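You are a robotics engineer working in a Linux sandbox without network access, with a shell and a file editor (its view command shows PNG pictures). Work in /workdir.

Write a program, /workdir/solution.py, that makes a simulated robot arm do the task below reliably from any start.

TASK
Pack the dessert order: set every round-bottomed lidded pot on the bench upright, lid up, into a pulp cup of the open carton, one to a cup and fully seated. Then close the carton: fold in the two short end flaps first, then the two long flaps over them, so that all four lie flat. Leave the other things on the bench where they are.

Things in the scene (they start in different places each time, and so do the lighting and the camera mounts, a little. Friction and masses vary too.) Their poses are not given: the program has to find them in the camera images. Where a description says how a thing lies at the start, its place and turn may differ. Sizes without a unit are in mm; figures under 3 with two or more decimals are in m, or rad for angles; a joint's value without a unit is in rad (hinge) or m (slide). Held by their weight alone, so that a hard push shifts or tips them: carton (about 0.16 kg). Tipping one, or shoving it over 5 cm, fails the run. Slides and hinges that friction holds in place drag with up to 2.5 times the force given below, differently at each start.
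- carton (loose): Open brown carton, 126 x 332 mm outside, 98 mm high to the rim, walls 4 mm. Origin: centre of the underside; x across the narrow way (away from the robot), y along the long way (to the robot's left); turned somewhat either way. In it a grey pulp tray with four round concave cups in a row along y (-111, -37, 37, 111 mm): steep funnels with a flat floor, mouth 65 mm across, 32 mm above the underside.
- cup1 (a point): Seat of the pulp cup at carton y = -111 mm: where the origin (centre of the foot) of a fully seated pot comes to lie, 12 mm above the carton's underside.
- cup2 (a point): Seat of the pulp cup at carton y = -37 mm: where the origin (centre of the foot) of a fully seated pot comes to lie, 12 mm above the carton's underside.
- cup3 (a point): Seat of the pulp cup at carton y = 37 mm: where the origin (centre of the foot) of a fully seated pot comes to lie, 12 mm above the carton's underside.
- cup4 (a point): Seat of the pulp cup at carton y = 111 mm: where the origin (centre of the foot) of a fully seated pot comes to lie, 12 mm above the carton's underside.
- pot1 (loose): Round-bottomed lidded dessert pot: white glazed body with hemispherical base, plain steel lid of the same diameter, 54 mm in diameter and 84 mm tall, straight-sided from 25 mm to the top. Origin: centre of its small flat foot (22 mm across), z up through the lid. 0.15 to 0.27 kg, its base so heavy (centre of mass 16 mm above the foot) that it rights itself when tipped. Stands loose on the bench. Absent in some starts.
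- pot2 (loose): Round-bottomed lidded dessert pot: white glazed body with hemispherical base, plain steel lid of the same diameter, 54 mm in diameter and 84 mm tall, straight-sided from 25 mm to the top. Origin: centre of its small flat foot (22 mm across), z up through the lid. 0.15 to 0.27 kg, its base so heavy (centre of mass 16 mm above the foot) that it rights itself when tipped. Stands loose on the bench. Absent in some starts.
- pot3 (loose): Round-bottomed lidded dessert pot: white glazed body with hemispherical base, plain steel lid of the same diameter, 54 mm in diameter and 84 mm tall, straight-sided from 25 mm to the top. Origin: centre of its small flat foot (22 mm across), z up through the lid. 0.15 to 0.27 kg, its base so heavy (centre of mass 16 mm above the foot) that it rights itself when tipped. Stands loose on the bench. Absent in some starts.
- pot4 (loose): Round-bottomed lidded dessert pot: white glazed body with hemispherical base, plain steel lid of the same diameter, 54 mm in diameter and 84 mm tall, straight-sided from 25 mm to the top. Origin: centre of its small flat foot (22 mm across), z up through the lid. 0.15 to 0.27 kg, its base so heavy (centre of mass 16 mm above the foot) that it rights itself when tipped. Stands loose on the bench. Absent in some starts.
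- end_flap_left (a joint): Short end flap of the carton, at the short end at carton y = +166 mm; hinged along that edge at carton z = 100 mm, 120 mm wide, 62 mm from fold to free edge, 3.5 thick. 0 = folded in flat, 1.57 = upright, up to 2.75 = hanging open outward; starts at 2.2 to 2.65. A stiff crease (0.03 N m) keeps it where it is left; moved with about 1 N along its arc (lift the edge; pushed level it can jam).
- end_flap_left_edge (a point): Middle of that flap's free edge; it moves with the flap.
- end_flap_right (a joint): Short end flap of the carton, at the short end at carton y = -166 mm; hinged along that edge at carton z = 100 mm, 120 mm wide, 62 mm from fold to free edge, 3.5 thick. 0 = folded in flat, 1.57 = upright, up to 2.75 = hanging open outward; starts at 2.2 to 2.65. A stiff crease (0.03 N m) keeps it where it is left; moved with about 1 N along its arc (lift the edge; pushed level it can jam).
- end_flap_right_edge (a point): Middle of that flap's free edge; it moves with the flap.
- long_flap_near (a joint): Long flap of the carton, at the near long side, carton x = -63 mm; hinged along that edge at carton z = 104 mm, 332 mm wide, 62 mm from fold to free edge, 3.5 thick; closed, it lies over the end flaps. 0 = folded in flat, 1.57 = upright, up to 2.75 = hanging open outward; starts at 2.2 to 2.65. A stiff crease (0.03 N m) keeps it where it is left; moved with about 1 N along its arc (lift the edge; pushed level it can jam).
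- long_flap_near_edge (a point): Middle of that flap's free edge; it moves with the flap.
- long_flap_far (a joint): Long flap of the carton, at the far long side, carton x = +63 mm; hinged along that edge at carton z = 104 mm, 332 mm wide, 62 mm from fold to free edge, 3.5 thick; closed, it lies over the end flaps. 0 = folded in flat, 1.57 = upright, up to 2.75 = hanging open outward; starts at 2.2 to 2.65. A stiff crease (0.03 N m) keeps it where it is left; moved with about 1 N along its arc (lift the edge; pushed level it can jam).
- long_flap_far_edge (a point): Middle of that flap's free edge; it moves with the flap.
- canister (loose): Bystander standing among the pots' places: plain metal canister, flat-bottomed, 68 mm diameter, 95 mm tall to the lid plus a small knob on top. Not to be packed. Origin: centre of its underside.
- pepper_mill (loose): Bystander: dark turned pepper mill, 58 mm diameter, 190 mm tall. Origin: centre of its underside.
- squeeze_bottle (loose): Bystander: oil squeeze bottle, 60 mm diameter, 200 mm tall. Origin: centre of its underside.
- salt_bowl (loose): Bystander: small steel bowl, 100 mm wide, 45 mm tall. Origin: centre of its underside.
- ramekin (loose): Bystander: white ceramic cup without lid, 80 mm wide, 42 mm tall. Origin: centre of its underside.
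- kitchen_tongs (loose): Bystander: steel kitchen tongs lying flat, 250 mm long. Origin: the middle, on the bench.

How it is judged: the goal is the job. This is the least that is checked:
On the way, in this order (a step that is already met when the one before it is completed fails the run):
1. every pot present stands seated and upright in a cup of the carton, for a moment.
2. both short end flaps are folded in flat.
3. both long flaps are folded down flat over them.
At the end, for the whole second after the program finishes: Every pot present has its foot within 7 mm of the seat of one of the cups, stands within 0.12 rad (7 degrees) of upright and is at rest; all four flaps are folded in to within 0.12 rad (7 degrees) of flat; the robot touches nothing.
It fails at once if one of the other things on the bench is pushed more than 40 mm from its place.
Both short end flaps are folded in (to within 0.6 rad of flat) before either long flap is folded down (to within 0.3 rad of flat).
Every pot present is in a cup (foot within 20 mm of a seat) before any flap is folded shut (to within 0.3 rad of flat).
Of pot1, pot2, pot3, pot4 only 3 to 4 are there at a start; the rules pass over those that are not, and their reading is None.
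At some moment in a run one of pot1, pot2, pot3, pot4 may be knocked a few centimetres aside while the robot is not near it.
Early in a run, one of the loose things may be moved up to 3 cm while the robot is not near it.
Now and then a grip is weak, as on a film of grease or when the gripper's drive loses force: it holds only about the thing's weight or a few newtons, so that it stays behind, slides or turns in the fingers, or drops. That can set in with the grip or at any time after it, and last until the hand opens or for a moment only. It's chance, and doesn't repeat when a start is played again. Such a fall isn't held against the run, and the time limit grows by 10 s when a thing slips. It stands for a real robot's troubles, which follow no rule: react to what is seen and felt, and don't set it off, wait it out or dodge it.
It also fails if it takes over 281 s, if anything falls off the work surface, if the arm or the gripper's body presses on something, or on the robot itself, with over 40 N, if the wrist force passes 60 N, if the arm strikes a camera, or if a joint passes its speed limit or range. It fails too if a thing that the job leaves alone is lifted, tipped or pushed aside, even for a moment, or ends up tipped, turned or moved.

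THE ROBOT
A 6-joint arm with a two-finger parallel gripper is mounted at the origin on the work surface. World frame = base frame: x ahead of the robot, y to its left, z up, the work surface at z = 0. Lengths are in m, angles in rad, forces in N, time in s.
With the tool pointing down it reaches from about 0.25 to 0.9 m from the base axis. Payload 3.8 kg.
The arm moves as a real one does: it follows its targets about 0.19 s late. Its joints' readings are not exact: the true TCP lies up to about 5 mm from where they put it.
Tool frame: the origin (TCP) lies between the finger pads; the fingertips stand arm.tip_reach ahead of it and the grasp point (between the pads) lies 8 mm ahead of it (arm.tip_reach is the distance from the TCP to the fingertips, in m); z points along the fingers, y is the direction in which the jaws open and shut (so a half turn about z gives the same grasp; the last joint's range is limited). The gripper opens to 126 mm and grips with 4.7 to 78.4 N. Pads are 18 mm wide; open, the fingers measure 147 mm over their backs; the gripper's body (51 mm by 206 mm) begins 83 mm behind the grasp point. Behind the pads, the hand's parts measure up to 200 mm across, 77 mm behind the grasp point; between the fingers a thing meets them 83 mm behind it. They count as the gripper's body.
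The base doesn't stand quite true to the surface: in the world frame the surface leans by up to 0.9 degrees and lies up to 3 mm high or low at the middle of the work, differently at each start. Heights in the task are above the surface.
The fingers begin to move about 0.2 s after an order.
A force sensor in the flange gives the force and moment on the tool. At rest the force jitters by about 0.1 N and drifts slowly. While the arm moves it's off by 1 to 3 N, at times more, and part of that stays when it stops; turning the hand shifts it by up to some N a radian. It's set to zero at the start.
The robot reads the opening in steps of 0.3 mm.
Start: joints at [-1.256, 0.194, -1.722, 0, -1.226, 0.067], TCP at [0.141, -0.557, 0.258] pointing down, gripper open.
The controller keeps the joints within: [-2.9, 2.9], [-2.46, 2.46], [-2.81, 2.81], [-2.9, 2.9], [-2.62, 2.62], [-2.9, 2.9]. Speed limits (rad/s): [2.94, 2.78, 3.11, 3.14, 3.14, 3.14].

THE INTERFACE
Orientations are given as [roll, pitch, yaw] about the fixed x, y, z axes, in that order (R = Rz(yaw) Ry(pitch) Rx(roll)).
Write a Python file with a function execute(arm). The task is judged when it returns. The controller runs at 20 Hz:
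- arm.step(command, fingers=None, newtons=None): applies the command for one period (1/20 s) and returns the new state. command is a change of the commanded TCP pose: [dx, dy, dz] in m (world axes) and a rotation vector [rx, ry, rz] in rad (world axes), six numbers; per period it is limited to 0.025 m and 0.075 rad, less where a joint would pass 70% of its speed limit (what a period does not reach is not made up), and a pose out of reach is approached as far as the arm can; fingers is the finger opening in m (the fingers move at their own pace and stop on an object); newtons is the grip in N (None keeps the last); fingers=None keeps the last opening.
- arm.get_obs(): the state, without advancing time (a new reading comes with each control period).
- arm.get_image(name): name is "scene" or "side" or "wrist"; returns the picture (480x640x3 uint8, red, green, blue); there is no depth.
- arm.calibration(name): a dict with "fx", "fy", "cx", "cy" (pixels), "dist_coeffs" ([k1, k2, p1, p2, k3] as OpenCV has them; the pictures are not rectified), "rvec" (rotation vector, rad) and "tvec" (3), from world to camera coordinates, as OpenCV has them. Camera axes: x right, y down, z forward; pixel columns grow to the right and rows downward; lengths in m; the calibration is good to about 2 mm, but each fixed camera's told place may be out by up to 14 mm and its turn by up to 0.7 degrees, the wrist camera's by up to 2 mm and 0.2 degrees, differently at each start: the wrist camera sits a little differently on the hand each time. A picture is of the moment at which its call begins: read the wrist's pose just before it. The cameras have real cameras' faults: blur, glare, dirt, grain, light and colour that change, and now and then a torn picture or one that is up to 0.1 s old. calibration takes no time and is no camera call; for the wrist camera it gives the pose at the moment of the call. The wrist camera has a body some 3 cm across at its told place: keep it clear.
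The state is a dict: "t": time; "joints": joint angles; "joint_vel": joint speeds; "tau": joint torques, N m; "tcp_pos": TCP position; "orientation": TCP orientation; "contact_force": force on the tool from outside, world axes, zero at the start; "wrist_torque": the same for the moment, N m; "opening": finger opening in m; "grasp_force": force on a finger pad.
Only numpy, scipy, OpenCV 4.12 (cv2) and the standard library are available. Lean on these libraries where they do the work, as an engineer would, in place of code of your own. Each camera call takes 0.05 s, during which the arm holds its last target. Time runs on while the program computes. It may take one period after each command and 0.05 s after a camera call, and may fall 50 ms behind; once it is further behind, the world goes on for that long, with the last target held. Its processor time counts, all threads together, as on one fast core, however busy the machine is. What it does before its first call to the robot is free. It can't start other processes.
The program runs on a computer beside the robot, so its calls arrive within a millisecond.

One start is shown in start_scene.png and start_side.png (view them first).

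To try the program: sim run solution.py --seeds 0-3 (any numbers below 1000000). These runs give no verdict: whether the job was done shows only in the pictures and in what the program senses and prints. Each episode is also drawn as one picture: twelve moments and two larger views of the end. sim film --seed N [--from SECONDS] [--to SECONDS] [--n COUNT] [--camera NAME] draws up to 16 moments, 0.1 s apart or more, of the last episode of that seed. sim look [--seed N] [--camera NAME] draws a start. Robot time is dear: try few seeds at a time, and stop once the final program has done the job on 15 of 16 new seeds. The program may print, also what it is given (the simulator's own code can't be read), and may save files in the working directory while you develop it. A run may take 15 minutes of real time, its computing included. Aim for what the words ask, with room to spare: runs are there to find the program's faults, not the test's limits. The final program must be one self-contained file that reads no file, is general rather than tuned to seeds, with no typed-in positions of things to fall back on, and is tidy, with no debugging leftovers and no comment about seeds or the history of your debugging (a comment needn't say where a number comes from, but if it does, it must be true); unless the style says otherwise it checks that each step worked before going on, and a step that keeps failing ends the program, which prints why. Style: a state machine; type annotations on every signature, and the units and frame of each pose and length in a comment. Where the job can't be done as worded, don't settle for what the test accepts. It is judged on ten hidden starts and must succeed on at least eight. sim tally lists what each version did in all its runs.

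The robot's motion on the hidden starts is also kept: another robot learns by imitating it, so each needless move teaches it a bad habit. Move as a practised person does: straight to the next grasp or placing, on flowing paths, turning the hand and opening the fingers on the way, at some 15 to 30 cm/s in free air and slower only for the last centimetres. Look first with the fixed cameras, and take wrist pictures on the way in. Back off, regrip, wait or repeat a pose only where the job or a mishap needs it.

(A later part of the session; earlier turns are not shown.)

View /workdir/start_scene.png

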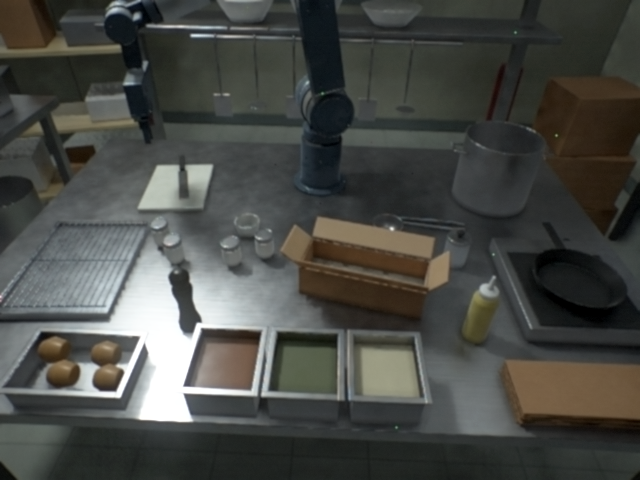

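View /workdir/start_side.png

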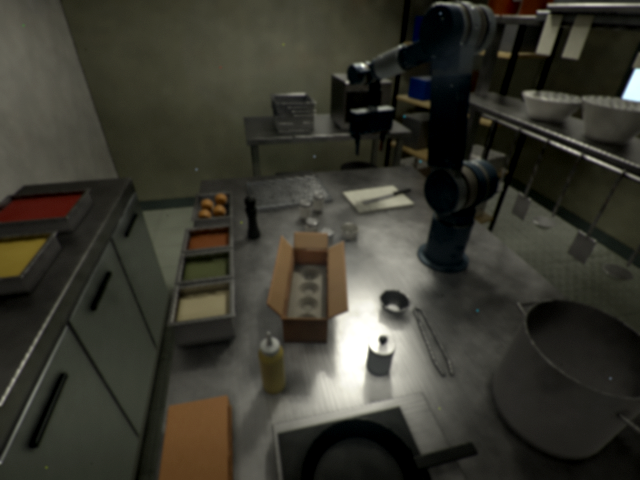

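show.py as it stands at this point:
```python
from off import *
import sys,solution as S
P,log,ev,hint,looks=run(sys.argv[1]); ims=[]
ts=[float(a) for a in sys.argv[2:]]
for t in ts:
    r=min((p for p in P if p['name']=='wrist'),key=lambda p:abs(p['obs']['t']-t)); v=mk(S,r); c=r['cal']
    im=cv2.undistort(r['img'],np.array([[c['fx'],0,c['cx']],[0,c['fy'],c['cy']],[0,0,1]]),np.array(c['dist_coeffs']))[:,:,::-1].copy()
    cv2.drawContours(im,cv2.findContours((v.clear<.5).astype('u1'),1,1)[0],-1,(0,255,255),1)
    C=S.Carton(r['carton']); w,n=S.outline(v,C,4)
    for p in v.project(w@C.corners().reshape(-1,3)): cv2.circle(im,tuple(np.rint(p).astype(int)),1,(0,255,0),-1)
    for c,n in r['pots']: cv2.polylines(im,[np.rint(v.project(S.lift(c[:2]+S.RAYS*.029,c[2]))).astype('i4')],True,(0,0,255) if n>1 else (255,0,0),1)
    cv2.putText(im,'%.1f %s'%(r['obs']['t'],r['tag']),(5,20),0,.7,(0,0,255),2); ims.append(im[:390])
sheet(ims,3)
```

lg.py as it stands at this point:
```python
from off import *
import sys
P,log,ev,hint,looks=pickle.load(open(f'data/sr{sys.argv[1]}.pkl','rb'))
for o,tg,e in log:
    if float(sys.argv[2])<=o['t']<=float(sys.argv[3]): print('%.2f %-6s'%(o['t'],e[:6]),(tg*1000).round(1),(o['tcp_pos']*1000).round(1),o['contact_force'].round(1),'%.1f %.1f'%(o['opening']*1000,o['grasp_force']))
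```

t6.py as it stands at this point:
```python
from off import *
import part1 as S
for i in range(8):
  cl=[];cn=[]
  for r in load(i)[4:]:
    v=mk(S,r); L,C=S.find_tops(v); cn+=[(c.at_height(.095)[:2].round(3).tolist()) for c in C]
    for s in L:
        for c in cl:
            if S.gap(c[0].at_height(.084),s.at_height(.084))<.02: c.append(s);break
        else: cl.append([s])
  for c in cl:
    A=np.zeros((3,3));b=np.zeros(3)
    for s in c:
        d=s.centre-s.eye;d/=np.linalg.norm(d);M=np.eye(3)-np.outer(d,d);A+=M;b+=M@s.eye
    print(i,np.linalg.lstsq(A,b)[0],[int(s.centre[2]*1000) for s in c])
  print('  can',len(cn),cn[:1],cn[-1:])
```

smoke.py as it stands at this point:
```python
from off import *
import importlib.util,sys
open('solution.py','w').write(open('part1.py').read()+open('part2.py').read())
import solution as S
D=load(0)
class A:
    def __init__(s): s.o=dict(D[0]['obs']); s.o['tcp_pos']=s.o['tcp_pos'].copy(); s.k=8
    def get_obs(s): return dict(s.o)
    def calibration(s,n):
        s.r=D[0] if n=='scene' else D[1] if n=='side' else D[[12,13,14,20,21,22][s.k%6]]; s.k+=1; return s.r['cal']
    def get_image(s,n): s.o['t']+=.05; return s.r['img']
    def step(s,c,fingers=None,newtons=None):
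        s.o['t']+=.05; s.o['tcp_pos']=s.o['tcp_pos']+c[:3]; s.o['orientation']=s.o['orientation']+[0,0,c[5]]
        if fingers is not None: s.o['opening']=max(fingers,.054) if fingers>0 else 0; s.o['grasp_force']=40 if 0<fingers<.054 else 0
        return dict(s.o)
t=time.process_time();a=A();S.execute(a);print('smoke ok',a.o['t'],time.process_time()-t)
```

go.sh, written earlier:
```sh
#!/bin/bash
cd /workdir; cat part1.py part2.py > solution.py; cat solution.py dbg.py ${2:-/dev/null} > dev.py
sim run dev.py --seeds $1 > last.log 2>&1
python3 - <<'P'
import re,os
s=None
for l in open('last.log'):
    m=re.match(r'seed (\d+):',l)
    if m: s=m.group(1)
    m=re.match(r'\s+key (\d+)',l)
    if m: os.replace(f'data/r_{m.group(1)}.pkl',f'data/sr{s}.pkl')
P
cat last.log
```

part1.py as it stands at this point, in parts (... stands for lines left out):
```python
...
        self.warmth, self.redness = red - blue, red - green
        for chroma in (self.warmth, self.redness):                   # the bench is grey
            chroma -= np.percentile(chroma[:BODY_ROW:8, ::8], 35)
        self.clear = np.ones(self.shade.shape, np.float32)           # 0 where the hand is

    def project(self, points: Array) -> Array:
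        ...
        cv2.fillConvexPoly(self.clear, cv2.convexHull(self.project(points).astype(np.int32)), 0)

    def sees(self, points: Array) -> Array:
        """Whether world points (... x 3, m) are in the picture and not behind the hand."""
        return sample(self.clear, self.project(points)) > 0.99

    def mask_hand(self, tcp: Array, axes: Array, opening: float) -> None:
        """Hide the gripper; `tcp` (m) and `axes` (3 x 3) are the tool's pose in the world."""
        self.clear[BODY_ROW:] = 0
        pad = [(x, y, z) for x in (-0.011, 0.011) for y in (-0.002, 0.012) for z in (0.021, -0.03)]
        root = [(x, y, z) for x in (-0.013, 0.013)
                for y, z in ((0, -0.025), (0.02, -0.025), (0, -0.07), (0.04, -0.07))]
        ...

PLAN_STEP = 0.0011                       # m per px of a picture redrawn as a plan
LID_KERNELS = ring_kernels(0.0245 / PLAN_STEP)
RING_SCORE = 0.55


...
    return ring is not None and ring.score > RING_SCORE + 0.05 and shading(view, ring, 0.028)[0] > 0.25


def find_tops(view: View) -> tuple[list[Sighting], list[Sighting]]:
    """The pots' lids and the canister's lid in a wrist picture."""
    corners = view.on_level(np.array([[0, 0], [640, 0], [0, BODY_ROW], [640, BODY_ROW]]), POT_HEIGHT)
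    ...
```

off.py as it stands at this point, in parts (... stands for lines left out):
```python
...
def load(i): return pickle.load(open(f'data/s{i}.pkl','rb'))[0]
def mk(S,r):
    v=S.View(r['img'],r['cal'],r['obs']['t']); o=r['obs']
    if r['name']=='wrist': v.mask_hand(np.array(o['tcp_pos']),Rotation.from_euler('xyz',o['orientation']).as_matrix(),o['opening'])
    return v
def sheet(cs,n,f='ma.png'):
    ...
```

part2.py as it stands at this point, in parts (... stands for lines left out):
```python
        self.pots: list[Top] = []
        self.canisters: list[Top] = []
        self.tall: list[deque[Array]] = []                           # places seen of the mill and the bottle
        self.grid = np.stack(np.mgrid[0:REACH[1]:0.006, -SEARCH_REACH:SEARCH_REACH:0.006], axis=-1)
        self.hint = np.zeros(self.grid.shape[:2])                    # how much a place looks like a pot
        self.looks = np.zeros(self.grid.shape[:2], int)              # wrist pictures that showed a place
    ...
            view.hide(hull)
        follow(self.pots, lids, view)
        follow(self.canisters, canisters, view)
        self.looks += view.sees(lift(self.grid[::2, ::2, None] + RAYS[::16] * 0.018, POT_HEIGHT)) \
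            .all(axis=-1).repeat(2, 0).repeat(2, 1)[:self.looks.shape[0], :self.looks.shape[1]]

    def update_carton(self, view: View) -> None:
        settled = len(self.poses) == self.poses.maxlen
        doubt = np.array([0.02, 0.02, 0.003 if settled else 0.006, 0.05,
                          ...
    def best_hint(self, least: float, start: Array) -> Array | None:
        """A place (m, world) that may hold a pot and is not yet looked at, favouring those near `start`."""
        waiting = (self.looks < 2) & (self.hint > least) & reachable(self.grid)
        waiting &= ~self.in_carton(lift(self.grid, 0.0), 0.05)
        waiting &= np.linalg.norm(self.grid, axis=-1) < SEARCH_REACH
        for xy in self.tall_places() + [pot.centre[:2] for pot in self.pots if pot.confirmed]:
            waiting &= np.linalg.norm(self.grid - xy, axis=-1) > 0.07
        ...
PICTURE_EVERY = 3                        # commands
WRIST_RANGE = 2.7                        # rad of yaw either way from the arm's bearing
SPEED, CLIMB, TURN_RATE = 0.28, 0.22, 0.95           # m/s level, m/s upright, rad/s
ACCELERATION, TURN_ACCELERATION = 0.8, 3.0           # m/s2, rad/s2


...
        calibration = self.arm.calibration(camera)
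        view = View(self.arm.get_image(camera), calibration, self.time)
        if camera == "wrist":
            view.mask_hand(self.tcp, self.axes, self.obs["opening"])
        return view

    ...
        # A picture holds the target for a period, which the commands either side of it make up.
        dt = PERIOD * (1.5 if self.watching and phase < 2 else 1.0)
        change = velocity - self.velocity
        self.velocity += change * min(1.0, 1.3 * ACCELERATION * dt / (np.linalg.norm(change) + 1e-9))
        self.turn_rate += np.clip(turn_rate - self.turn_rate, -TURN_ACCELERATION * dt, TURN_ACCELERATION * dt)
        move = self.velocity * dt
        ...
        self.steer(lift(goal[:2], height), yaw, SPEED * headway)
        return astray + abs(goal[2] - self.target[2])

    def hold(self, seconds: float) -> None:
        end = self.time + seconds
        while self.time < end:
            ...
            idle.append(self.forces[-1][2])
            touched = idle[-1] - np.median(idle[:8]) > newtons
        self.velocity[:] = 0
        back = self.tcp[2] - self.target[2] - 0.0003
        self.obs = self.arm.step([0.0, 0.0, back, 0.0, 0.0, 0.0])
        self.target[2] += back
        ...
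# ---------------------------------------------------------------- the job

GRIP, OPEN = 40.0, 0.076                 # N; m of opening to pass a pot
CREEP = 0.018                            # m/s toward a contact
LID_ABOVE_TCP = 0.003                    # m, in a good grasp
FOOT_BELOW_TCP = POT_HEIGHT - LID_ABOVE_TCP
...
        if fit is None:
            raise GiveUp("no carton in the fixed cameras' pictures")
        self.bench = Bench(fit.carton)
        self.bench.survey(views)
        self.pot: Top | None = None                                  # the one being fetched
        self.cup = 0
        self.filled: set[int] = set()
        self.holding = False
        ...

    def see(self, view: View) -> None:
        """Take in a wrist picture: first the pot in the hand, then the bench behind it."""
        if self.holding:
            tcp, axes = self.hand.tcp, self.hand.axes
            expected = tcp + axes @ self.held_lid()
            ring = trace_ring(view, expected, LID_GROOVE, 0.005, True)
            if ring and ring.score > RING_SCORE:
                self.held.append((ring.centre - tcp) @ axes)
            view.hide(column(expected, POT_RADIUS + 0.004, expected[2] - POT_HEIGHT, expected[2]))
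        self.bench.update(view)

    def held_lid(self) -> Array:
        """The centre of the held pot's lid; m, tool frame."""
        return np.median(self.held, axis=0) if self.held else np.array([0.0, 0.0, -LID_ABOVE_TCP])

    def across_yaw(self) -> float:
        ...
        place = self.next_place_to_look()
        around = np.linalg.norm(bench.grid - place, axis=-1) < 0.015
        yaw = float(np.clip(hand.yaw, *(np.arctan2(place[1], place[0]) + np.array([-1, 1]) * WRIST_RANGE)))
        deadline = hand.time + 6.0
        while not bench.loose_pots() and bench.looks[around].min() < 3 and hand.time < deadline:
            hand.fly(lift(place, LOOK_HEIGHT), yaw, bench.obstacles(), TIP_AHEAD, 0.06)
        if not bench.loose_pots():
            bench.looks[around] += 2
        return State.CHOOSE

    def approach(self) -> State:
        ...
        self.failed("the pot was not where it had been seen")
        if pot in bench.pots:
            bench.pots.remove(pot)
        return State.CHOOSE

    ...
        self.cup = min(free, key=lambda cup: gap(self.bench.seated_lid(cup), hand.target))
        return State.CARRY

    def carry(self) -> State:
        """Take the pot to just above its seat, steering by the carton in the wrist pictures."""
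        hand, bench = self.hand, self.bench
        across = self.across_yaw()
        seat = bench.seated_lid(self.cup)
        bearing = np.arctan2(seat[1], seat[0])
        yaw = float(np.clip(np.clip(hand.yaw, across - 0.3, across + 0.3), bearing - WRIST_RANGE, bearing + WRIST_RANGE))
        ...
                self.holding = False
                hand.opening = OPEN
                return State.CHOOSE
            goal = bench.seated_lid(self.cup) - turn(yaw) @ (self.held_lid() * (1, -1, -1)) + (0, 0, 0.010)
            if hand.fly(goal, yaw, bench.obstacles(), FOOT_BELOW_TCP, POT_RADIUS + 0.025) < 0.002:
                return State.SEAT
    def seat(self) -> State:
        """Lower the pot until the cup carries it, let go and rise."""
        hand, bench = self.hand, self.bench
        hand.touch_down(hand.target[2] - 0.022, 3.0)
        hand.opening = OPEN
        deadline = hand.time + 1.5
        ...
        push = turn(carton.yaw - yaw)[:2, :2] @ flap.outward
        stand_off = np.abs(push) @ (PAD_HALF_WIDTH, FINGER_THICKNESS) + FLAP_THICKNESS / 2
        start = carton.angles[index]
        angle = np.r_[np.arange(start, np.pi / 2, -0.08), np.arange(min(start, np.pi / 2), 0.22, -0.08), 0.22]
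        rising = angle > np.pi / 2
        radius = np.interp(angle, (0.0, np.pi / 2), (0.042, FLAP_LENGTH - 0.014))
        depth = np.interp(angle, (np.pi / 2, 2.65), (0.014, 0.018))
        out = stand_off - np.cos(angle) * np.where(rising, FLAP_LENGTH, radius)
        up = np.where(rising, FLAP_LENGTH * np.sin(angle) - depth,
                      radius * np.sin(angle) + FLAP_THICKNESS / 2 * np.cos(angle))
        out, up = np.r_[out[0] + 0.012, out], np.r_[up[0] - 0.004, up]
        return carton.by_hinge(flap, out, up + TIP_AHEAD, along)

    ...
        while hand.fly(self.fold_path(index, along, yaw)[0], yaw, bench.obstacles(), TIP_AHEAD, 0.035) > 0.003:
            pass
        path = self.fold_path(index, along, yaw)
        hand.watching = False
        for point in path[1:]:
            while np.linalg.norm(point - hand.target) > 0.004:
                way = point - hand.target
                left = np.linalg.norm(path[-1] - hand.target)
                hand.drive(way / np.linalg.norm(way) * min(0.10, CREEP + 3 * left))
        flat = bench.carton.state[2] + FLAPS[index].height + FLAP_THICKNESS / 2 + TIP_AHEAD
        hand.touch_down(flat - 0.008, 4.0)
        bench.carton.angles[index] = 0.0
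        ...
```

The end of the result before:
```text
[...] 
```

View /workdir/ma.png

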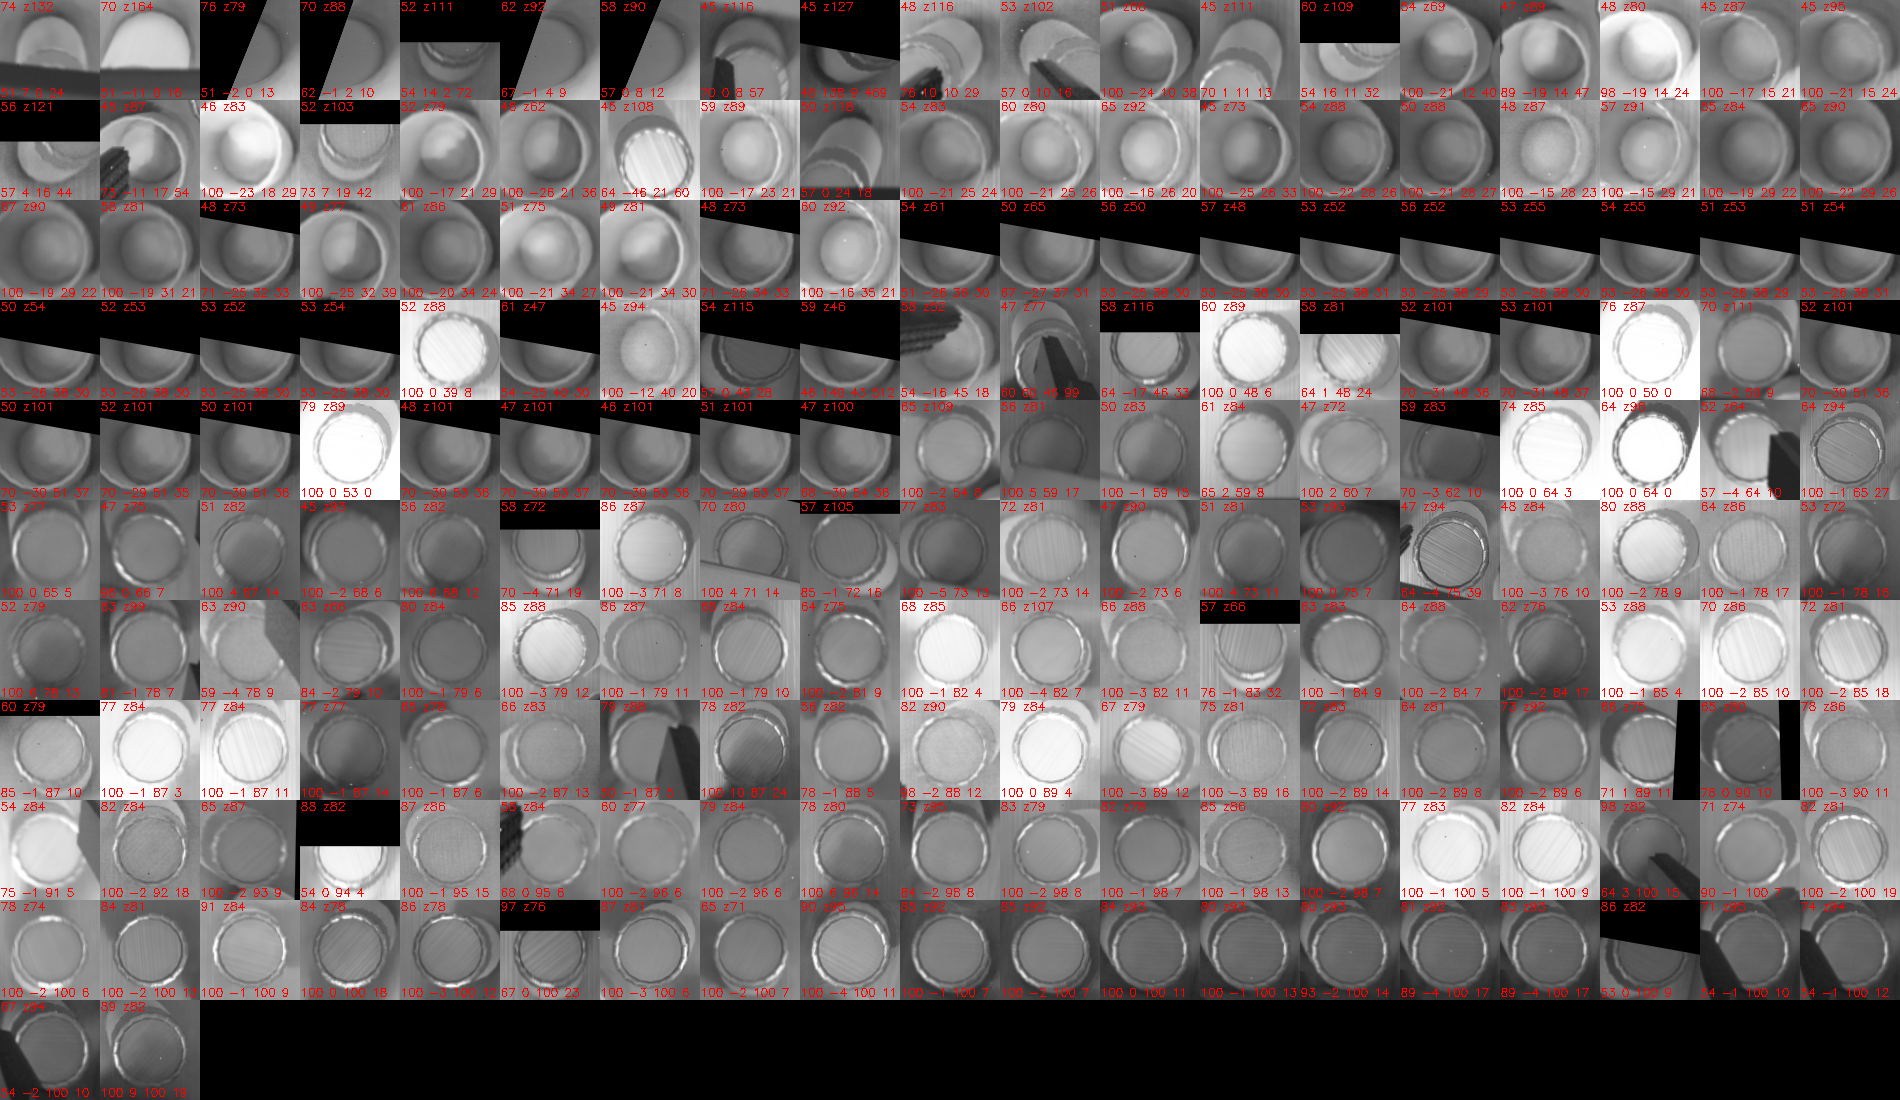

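```bash
cd /workdir; python3 show.py 1 40.2 40.6 40.8 41 41.2 41.4 41.8 42.4 46.6; python3 lg.py 1 50.9 51.4
```

View /workdir/ma.png

```text
50.94 search [ 505.  -184.5  330.9] [ 508.6 -231.6  330.6] [3.7 4.  2.5] 76.0 0.0
50.99 search [ 504.7 -173.4  324.9] [ 508.8 -220.3  333.7] [1.6 3.5 2.7] 76.0 0.0
51.09 search [ 504.4 -164.7  319.1] [ 507.1 -198.3  332.8] [3.  5.1 0.9] 76.0 0.0
51.14 search [ 504.3 -160.5  315.5] [ 505.2 -189.1  330.4] [0.9 3.8 0.1] 76.0 0.0
51.19 search [ 504.2 -155.6  310.6] [ 504.3 -181.2  327. ] [2.8 4.6 0.2] 76.0 0.0
51.29 search [ 504.1 -152.5  306.6] [ 504.  -168.1  318.8] [ 2.7  5.9 -0.5] 76.0 0.0
51.34 search [ 504.  -151.5  304.7] [ 503.6 -163.2  315.1] [2.6 4.  0.3] 76.0 0.0
51.39 search [ 504.  -150.5  302.3] [ 503.6 -159.4  312. ] [2.8 3.5 0.5] 76.0 0.0
```

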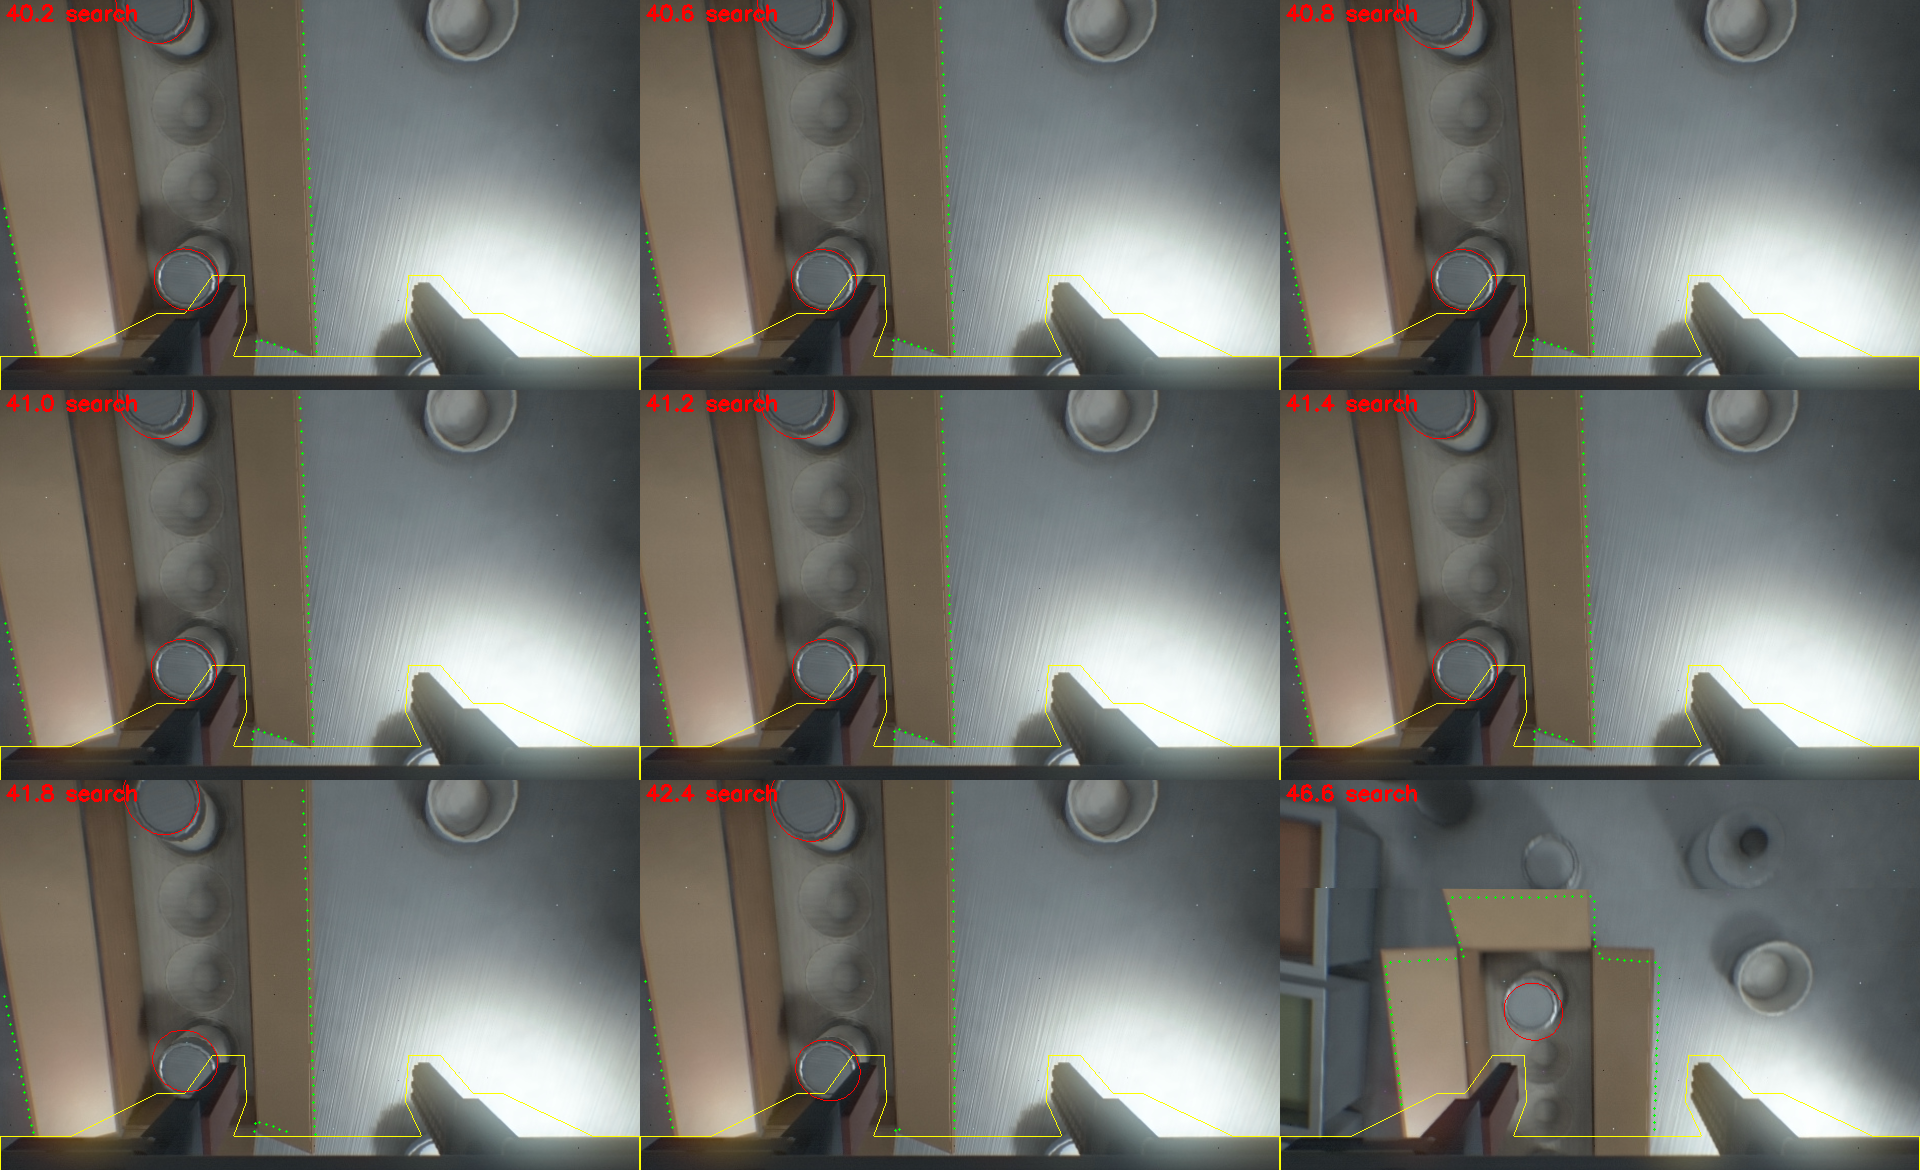

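```bash
cd /workdir; python3 - <<'E'
def sub(s,a,b):
    assert s.count(a)==1,(s.count(a),a); return s.replace(a,b)
def between(s,a,b,new):
    i=s.index(a); j=s.index(b,i); return s[:i]+new+s[j:]
s=open('part1.py').read()
s=between(s,"RING_SCORE = 0.55","def find_tops(",'''

def shade_across(view: View, ring: Sighting, radius: float) -> Array:
    """Shade along each visible ray of a top, one column per mm out to `radius` m."""
    points = lift(ring.centre[:2] + RAYS[:, None] * np.arange(0, radius, 0.001)[:, None], ring.centre[2])
    return sample(view.shade, view.project(points))[view.sees(points[:, -8:]).all(axis=1)]


def is_lid(view: View, ring: Sighting | None) -> bool:
    """Whether a groove has a bright bead around it and, unlike a cup's floor, no bright middle."""
    if ring is None or ring.score < 0.45 or len(shade := shade_across(view, ring, 0.0295)) < 20:
        return False
    bead = shade[:, 23:27].max(axis=1) - np.maximum(shade[:, 21:24].min(axis=1), shade[:, 26:].min(axis=1))
    beaded = np.mean(bead > 0.02)
    middle = np.median(shade[:, :6].mean(axis=1) - shade[:, 17:20].mean(axis=1))
    return bool(middle < 0.09 and beaded > 0.3 and ring.score + beaded > 1.0)


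def is_canister(view: View, ring: Sighting | None) -> bool:
    """Whether a ring is well marked and has a dark knob in it."""
    if ring is None or ring.score < 0.6 or len(shade := shade_across(view, ring, 0.03)) < 40:
        return False
    return bool(np.percentile(shade[:, 24:], 20) - np.median(shade[:, :8]) > 0.15)


''')
s=sub(s,'''        self.clear[BODY_ROW:] = 0
        pad = [(x, y, z) for x in (-0.011, 0.011) for y in (-0.002, 0.012) for z in (0.021, -0.03)]''','''        pad = [(x, y, z) for x in (-0.011, 0.011) for y in (-0.002, 0.012) for z in (0.021, -0.03)]''')
s=sub(s,'''def mask_hand(self''','''def hide_fingers(self''').replace('"""Hide the gripper; `tcp`','"""Hide the fingers; `tcp`')
s=sub(s,"# 0 where the hand is","# 0 where something is in the way")
s=sub(s,"are in the picture and not behind the hand","are in the picture and not hidden")
open('part1.py','w').write(s)
s=open('off.py').read().replace("v.mask_hand(","v.clear[S.BODY_ROW:]=0; v.hide_fingers(");open('off.py','w').write(s)

s=open('part2.py').read()
s=sub(s,"            view.mask_hand(self.tcp, self.axes, self.obs[\"opening\"])","            view.clear[BODY_ROW:] = 0")
s=between(s,"        if self.holding:\n            tcp, axes","    def held_lid",'''        tcp, axes = self.hand.tcp, self.hand.axes
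        if self.holding:
            lid = tcp + axes @ self.held_lid()
            ring = trace_ring(view, lid, LID_GROOVE, 0.005, True)
            if ring and ring.score > 0.5:
                self.held.append((ring.centre - tcp) @ axes)
            view.hide(column(lid, POT_RADIUS + 0.004, lid[2] - POT_HEIGHT, lid[2]))
        view.hide_fingers(tcp, axes, self.hand.obs["opening"])
        self.bench.update(view)

''')
# coverage
s=between(s,"        self.looks += view.sees(","    def update_carton",'''        ring = lift(self.grid[::2, ::2, None] + RAYS[::11] * 0.02, POT_HEIGHT)
        self.looks += (view.sees(ring).sum(axis=-1) >= 5).repeat(2, axis=0).repeat(2, axis=1)

''')
s=sub(s,"np.mgrid[0:REACH[1]:0.006, -SEARCH_REACH:SEARCH_REACH:0.006]","np.mgrid[0:REACH[1]:150j, -SEARCH_REACH:SEARCH_REACH:250j]")
s=sub(s,"        waiting &= ~self.in_carton(lift(self.grid, 0.0), 0.05)\n","        waiting &= ~self.in_carton(lift(self.grid, 0.0), FLAP_LENGTH + 0.01)\n")
s=between(s,"        deadline = hand.time + 6.0","        return State.CHOOSE",'''        glances = 0
        while not bench.loose_pots() and bench.looks[around].min() < 2:
            if hand.fly(lift(place, LOOK_HEIGHT), yaw, bench.obstacles(), TIP_AHEAD, 0.06) < 0.01:
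                glances += 1
            if glances > 2 * PICTURE_EVERY:                          # hidden even from above
                bench.looks[np.linalg.norm(bench.grid - place, axis=-1) < 0.06] += 2
''')
s=sub(s,"ACCELERATION, TURN_ACCELERATION = 0.8, 3.0 ","ACCELERATION, TURN_ACCELERATION = 0.7, 3.0 ")
s=sub(s,"1.3 * ACCELERATION * dt","1.2 * ACCELERATION * dt")
s=sub(s,"CREEP = 0.018 ","CREEP = 0.011 ")
s=sub(s,"(1, -1, -1)) + (0, 0, 0.010)","(1, -1, -1)) + (0, 0, 0.006)")
s=sub(s,"hand.touch_down(hand.target[2] - 0.022, 3.0)","hand.touch_down(hand.target[2] - 0.016, 3.0)")
s=sub(s,"back = self.tcp[2] - self.target[2] - 0.0003","back = self.tcp[2] - self.target[2]")
s=sub(s,"        self.bench.survey(views)\n","        self.bench.survey(views)\n        self.hand.target = np.array(arm.get_obs()[\"tcp_pos\"])       # the arm has settled by now\n")
# lift from under a flap
s=sub(s,'''        across = self.across_yaw()
        seat =''','''        free = self.way_up()
        while gap(free, hand.target) > 0.003:
            hand.steer(free, hand.yaw, 0.1, 0.1)
        across = self.across_yaw()
        seat =''')
s=sub(s,'''    def carry(self)''','''    def way_up(self) -> Array:
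        """The nearest TCP (m, world) from which the held pot can rise without catching a flap."""
        obstacles, tcp = self.bench.obstacles(), self.hand.target
        shifts = bench_grid(np.zeros(2), 0.032, 0.004).reshape(-1, 2)
        room = np.linalg.norm((tcp[:2] + shifts)[:, None] - obstacles[:, :2], axis=-1) - obstacles[:, 2]
        cost = np.linalg.norm(shifts, axis=1) + 5 * np.maximum(POT_RADIUS + 0.004 - room.min(axis=1), 0)
        return tcp + lift(shifts[cost.argmin()], 0.018)

    def carry(self)''')
s=sub(s,"depth = np.interp(angle, (np.pi / 2, 2.65), (0.014, 0.018))","depth = np.interp(angle, (np.pi / 2, max(start, 1.6)), (0.013, 0.021))")
s=sub(s,"(0.042, FLAP_LENGTH - 0.014)","(0.042, FLAP_LENGTH - 0.013)")
s=sub(s,"0.22, -0.08), 0.22]","0.13, -0.08), 0.13]")
s=sub(s,"np.r_[out[0] + 0.012, out], np.r_[up[0] - 0.004, up]","np.r_[out[0] + 0.011, out], np.r_[up[0] - 0.003, up]")
s=between(s,"        hand.watching = False\n        for point in path[1:]","        flat = bench",'''        hand.trace(path, 0.10)
''')
s=sub(s,"    def hold(self",'''    def trace(self, path: Array, speed: float) -> None:
        """Follow TCP points (n x 3; m, world) at up to `speed` m/s, easing in and out."""
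        self.watching = False
        path = np.r_[[self.target], path[1:]]
        marks = np.r_[0, np.cumsum(np.linalg.norm(np.diff(path, axis=0), axis=1))]
        done = 0.0
        while done < marks[-1]:
            done += PERIOD * min(speed, 0.03 + 3 * done, 0.02 + 4 * (marks[-1] - done))
            point = np.array([np.interp(done, marks, coordinate) for coordinate in path.T])
            self.velocity = (point - self.target) / PERIOD
            self.drive(self.velocity)
        self.watching = True

    def hold(self''')
open('part2.py','w').write(s)
E
python3 t6.py | grep -c "^[0-9]"; python3 t6.py | grep can; python3 smoke.py | tail -3 && ./go.sh 1-4
```

```text
26
  can 4 [[0.611, -0.216]] [[0.612, 0.307]]
  can 9 [[0.449, -0.277]] [[0.446, -0.278]]
  can 0 [] []
  can 8 [[0.587, -0.285]] [[0.584, -0.286]]
  can 0 [] []
  can 4 [[0.391, -0.237]] [[0.392, -0.233]]
  can 9 [[0.402, -0.394]] [[0.399, -0.393]]
  can 9 [[0.606, -0.383]] [[0.604, -0.384]]
smoke ok 53.3999999999991 7.171331061
seed 1: ran (49.96 s, 1.06 s of it while the program computed)
  peaks (forces smoothed over 0.04 s; joint_speed as a share of its limit): {'wrist_N': 19.73, 'joint_speed': 0.27}
  printed:
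      2.3 search   [ 0.352 -0.433  0.347] -1.32 
      2.9 search   [ 0.488 -0.339  0.347] -1.32 
      3.1 search   [ 0.518 -0.313  0.338] -1.32 
      4.7 approach [ 0.618 -0.233  0.091] -1.35 pot [ 0.6158 -0.235   0.0808] n=9 cartonframe [-0.0334 -0.2387]
      7.8 carry    [ 0.62  -0.1    0.106] -1.35 cup 0 held [ 0.003  -0.001  -0.0053] 3 carton [0.5983 0.0061 0.0001 0.2058 2.5638 2.2764 2.4888 2.5998] age 0.2
          touch True z-lowest 8.3mm [-2.4 -0.3 12. ]
      9.5 seat     [ 0.614 -0.1    0.105] -1.35 [-2.4 -0.6 -0.6]
     11.3 approach [ 0.558 -0.295  0.093] -1.33 pot [ 0.5572 -0.2953  0.0832] n=9 cartonframe [-0.1033 -0.2862]
     14.6 carry    [ 0.604 -0.03   0.112] -1.33 cup 1 held [ 0.0011 -0.0008 -0.0015] 3 carton [0.5977 0.0064 0.0008 0.2049 2.5742 2.2764 2.4758 2.5998] age 0.4
          touch True z-lowest 8.6mm [-1.6 -0.5  7.7]
     16.2 seat     [ 0.599 -0.029  0.11 ] -1.33 [-1.7 -0.9 -1.2] [-1.6 -0.6 -0.4]
     18.3 search   [0.417 0.248 0.342] -1.33 
     18.5 search   [0.395 0.275 0.331] -1.33 
     20.0 approach [0.373 0.318 0.091] -1.34 pot [0.3741 0.3168 0.0842] n=7 cartonframe [-0.1486  0.3488]
     23.4 carry    [0.572 0.119 0.112] -1.34 cup 3 held [ 0.0018 -0.0006 -0.0018] 3 carton [ 0.5954  0.0092 -0.0007  0.2072  2.5742  2.261   2.5103  2.5998] age 0.7
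          touch True z-lowest 9.5mm [-0.4 -2.2  5.4]
     25.0 seat     [0.567 0.117 0.119] -1.34 [ 0.5 -1.8  0. ] [ 0.9 -1.2  0.5]
     27.2 search   [ 0.472 -0.058  0.302] -1.34 
     29.3 search   [0.634 0.363 0.324] -1.34 
          touch True z-lowest 9.8mm [-2.4  0.  14. ]
     33.2 fold     [0.567 0.137 0.121] -1.35 
          touch True z-lowest 7.5mm [-1.9  0.2 10.2]
     38.4 fold     [ 0.627 -0.127  0.121] -1.34 
          touch True z-lowest 7.8mm [ 1.2 -0.1 12.1]
     42.9 fold     [ 0.567 -0.001  0.125] -1.32 
          touch True z-lowest 7.2mm [-1.5  0.7  5.1]
     47.3 fold     [0.632 0.012 0.125] -1.30 
     48.4 check    [0.632 0.012 0.252] -1.30 [-2.  -0.2 -1.9] [ 2.4  2.8 -0.5] [-4.1 -2.9 -6.6]
    DONE 48.425
    key 311387
seed 2: ran (51.51 s, 1.01 s of it while the program computed)
  peaks (forces smoothed over 0.04 s; joint_speed as a share of its limit): {'wrist_N': 29.56, 'joint_speed': 0.27}
  printed:
      2.6 search   [ 0.353 -0.276  0.343] -1.32 
      2.8 search   [ 0.373 -0.247  0.335] -1.32 
      4.5 approach [ 0.398 -0.22   0.09 ] -1.76 pot [ 0.3938 -0.2219  0.0804] n=9 cartonframe [ 0.0558 -0.3327]
      7.7 carry    [ 0.466 -0.025  0.107] -1.90 cup 0 held [ 0.0021  0.0005 -0.0035] 3 carton [ 0.5293  0.0643 -0.0005 -0.6264  2.2186  2.2809  2.5152  2.4053] age 0.1
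          touch True z-lowest 10.5mm [-1.6  0.7 23.4]
      9.1 seat     [ 0.46  -0.024  0.108] -1.90 [-0.3  0.2  1.7]
     11.1 approach [ 0.569 -0.236  0.085] -2.25 pot [ 0.5675 -0.2362  0.078 ] n=9 cartonframe [ 0.1975 -0.2163]
     14.5 carry    [0.51  0.036 0.108] -2.25 cup 1 held [ 0.0024  0.0009 -0.0064] 3 carton [ 0.5298  0.0659  0.0002 -0.6271  2.2179  2.2809  2.5152  2.3955] age 0.6
          touch True z-lowest 9.1mm [-1.6  1.  11.4]
     16.0 seat     [0.505 0.036 0.105] -2.25 [-0.1 -1.3 -2.1] [-0.1 -0.6  0.6]
     18.4 approach [ 0.525 -0.335  0.085] -2.22 pot [ 0.5248 -0.3347  0.0779] n=9 cartonframe [ 0.2305 -0.326 ]
     22.3 carry    [0.554 0.094 0.113] -2.22 cup 2 held [ 0.0015  0.0009 -0.0042] 3 carton [ 0.531   0.0645  0.0021 -0.6306  2.2317  2.2809  2.5152  2.3817] age 1.2
          touch True z-lowest 9.3mm [-2.9  1.8  7.2]
     23.8 seat     [0.549 0.094 0.109] -2.22 [-2.5  0.4 -4.3] [-1.5  0.4 -3.8] [-1.5 -0.7 -0.7]
     26.5 approach [ 0.322 -0.298  0.091] -2.20 pot [ 0.3188 -0.2993  0.0794] n=9 cartonframe [ 0.0431 -0.4185]
     30.7 carry    [0.598 0.156 0.11 ] -2.20 cup 3 held [ 0.0021  0.0008 -0.0028] 3 carton [ 0.5302  0.0652  0.0003 -0.6295  2.2241  2.2809  2.5152  2.3723] age 1.4
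          touch True z-lowest 14.1mm [-3.1  1.   5.3]
     31.8 seat     [0.593 0.155 0.108] -2.20 [-1.3 -0.3 -3.5] [-1.5  0.9 -3.8] [-0.8 -1.1 -1.5] [-1.1 -0.4  2.3]
          touch True z-lowest 10.2mm [ 0.  -1.1  9.1]
     35.4 fold     [0.606 0.176 0.124] -2.19 
          touch True z-lowest 7.6mm [-1.5  0.7  8.9]
     40.3 fold     [ 0.452 -0.045  0.121] -2.18 
          touch True z-lowest 9.3mm [-0.6  0.5  6.8]
     44.5 fold     [0.557 0.045 0.126] -2.18 
          touch True z-lowest 9.3mm [ 0.2  2.  15.6]
     48.7 fold     [0.504 0.084 0.126] -2.17 
     49.9 check    [0.503 0.084 0.254] -2.17 [-2.1 -0.1 -5. ] [-2.3  1.8 -2.2] [-1.1 -1.2  0.8] [-1.8 -2.8 -2.3]
    DONE 49.8917
    key 22136
seed 3: ran (52.23 s, 1.08 s of it while the program computed)
  peaks (forces smoothed over 0.04 s; joint_speed as a share of its limit): {'wrist_N': 19.28, 'joint_speed': 0.42}
  printed:
      1.7 search   [ 0.215 -0.533  0.334] -1.32 
      2.3 search   [ 0.315 -0.433  0.345] -1.32 
      4.2 approach [ 0.406 -0.483  0.09 ] -1.22 pot [ 0.4047 -0.482   0.0809] n=9 cartonframe [-0.4207 -0.4152]
    5.0 s: the pot was dropped
      5.0 carry    [ 0.401 -0.478  0.102] -1.22 cup 0 held [ 0.0001 -0.0002  0.0028] 2 carton [0.5958 0.0774 0.0042 0.4626 2.3204 2.4093 2.2099 2.1457] age inf
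      6.7 approach [ 0.509 -0.339  0.087] -1.74 pot [ 0.5068 -0.3401  0.0804] n=9 cartonframe [-0.2659 -0.3339]
     10.4 carry    [ 0.632 -0.015  0.112] -1.41 cup 0 held [ 0.0033 -0.0004 -0.0036] 3 carton [0.5835 0.0815 0.0024 0.4676 2.2624 2.4093 2.4918 2.3131] age 0.2
          touch True z-lowest 8.1mm [ 1.5 -0.5  3.2]
     12.1 seat     [ 0.627 -0.015  0.109] -1.41 [  6.    5.4 -18.7]
     15.0 approach [ 0.402 -0.481  0.09 ] -1.28 pot [ 0.4012 -0.4819  0.0813] n=9 cartonframe [-0.4166 -0.4206]
     19.4 carry    [0.604 0.051 0.117] -1.28 cup 1 held [ 0.0001 -0.0003 -0.    ] 3 carton [0.5867 0.0848 0.0036 0.4701 2.2508 2.4093 2.4733 2.3104] age 1.0
          touch True z-lowest 9.0mm [-3.2 -2.6  5.9]
     21.0 seat     [0.599 0.05  0.124] -1.28 [-4.3 -2.5 -2.8] [-3.  -1.5 -1.4]
     23.1 search   [0.406 0.342 0.343] -1.28 
     23.3 search   [0.388 0.37  0.331] -1.28 
     25.0 approach [0.356 0.399 0.088] -1.20 pot [0.3552 0.3967 0.0822] n=9 cartonframe [-0.0608  0.3814]
     28.4 carry    [0.532 0.182 0.111] -1.20 cup 3 held [ 0.001  -0.0005 -0.0016] 3 carton [ 0.5818  0.0825 -0.0003  0.4612  2.2508  2.4115  2.4921  2.3151] age 0.7
          touch True z-lowest 10.0mm [ 1.2 -1.7  7.8]
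     30.0 seat     [0.527 0.18  0.12 ] -1.20 [ 3.5 -0.8  1.1] [3.3 7.5 3. ]
     31.9 search   [0.423 0.093 0.302] -1.20 
          touch True z-lowest 9.6mm [-1.5 -1.2  9.1]
     36.0 fold     [0.521 0.202 0.121] -1.20 
          touch True z-lowest 8.6mm [-1.7  1.5 10.3]
     40.9 fold     [ 0.646 -0.044  0.122] -1.22 
          touch True z-lowest 9.2mm [-2.3  0.4  8.6]
     45.1 fold     [0.615 0.092 0.126] -1.20 
          touch True z-lowest 7.9mm [2.7 0.5 5.3]
     49.5 fold     [0.555 0.061 0.125] -1.18 
     50.6 check    [0.554 0.061 0.254] -1.18 [2.1 4.5 0.1] [ 2.6  0.3 -0.5] [-0.2  0.2 -5.5]
    DONE 50.6083
    key 72550
seed 4: stopped at 8.77 s: the force at the wrist passed 60 N (8.77 s, 0.74 s of it while the program computed)
  peaks (forces smoothed over 0.04 s; joint_speed as a share of its limit): {'wrist_N': 62.54, 'joint_speed': 0.2}
  printed:
      2.2 search   [ 0.293 -0.369  0.346] -1.32 
      2.4 search   [ 0.317 -0.335  0.338] -1.32 
      3.0 search   [ 0.435 -0.292  0.344] -1.32 
      4.8 approach [ 0.489 -0.401  0.094] -1.53 pot [ 0.4879 -0.4009  0.0857] n=9 cartonframe [ 0.0023 -0.5091]
      8.7 carry    [0.536 0.005 0.095] -1.53 cup 0 held [ 0.0054 -0.0005 -0.018 ] 3 carton [ 0.5514  0.1104  0.0012 -0.1358  2.5319  2.2536  2.2212  2.5873] age 0.3
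    key 237556
seed 1 drawn, picture: /workdir/pics/film_16_1.png
seed 2 drawn, picture: /workdir/pics/film_16_2.png
seed 3 drawn, picture: /workdir/pics/film_16_3.png
seed 4 drawn, picture: /workdir/pics/film_16_4.png
4 run
```

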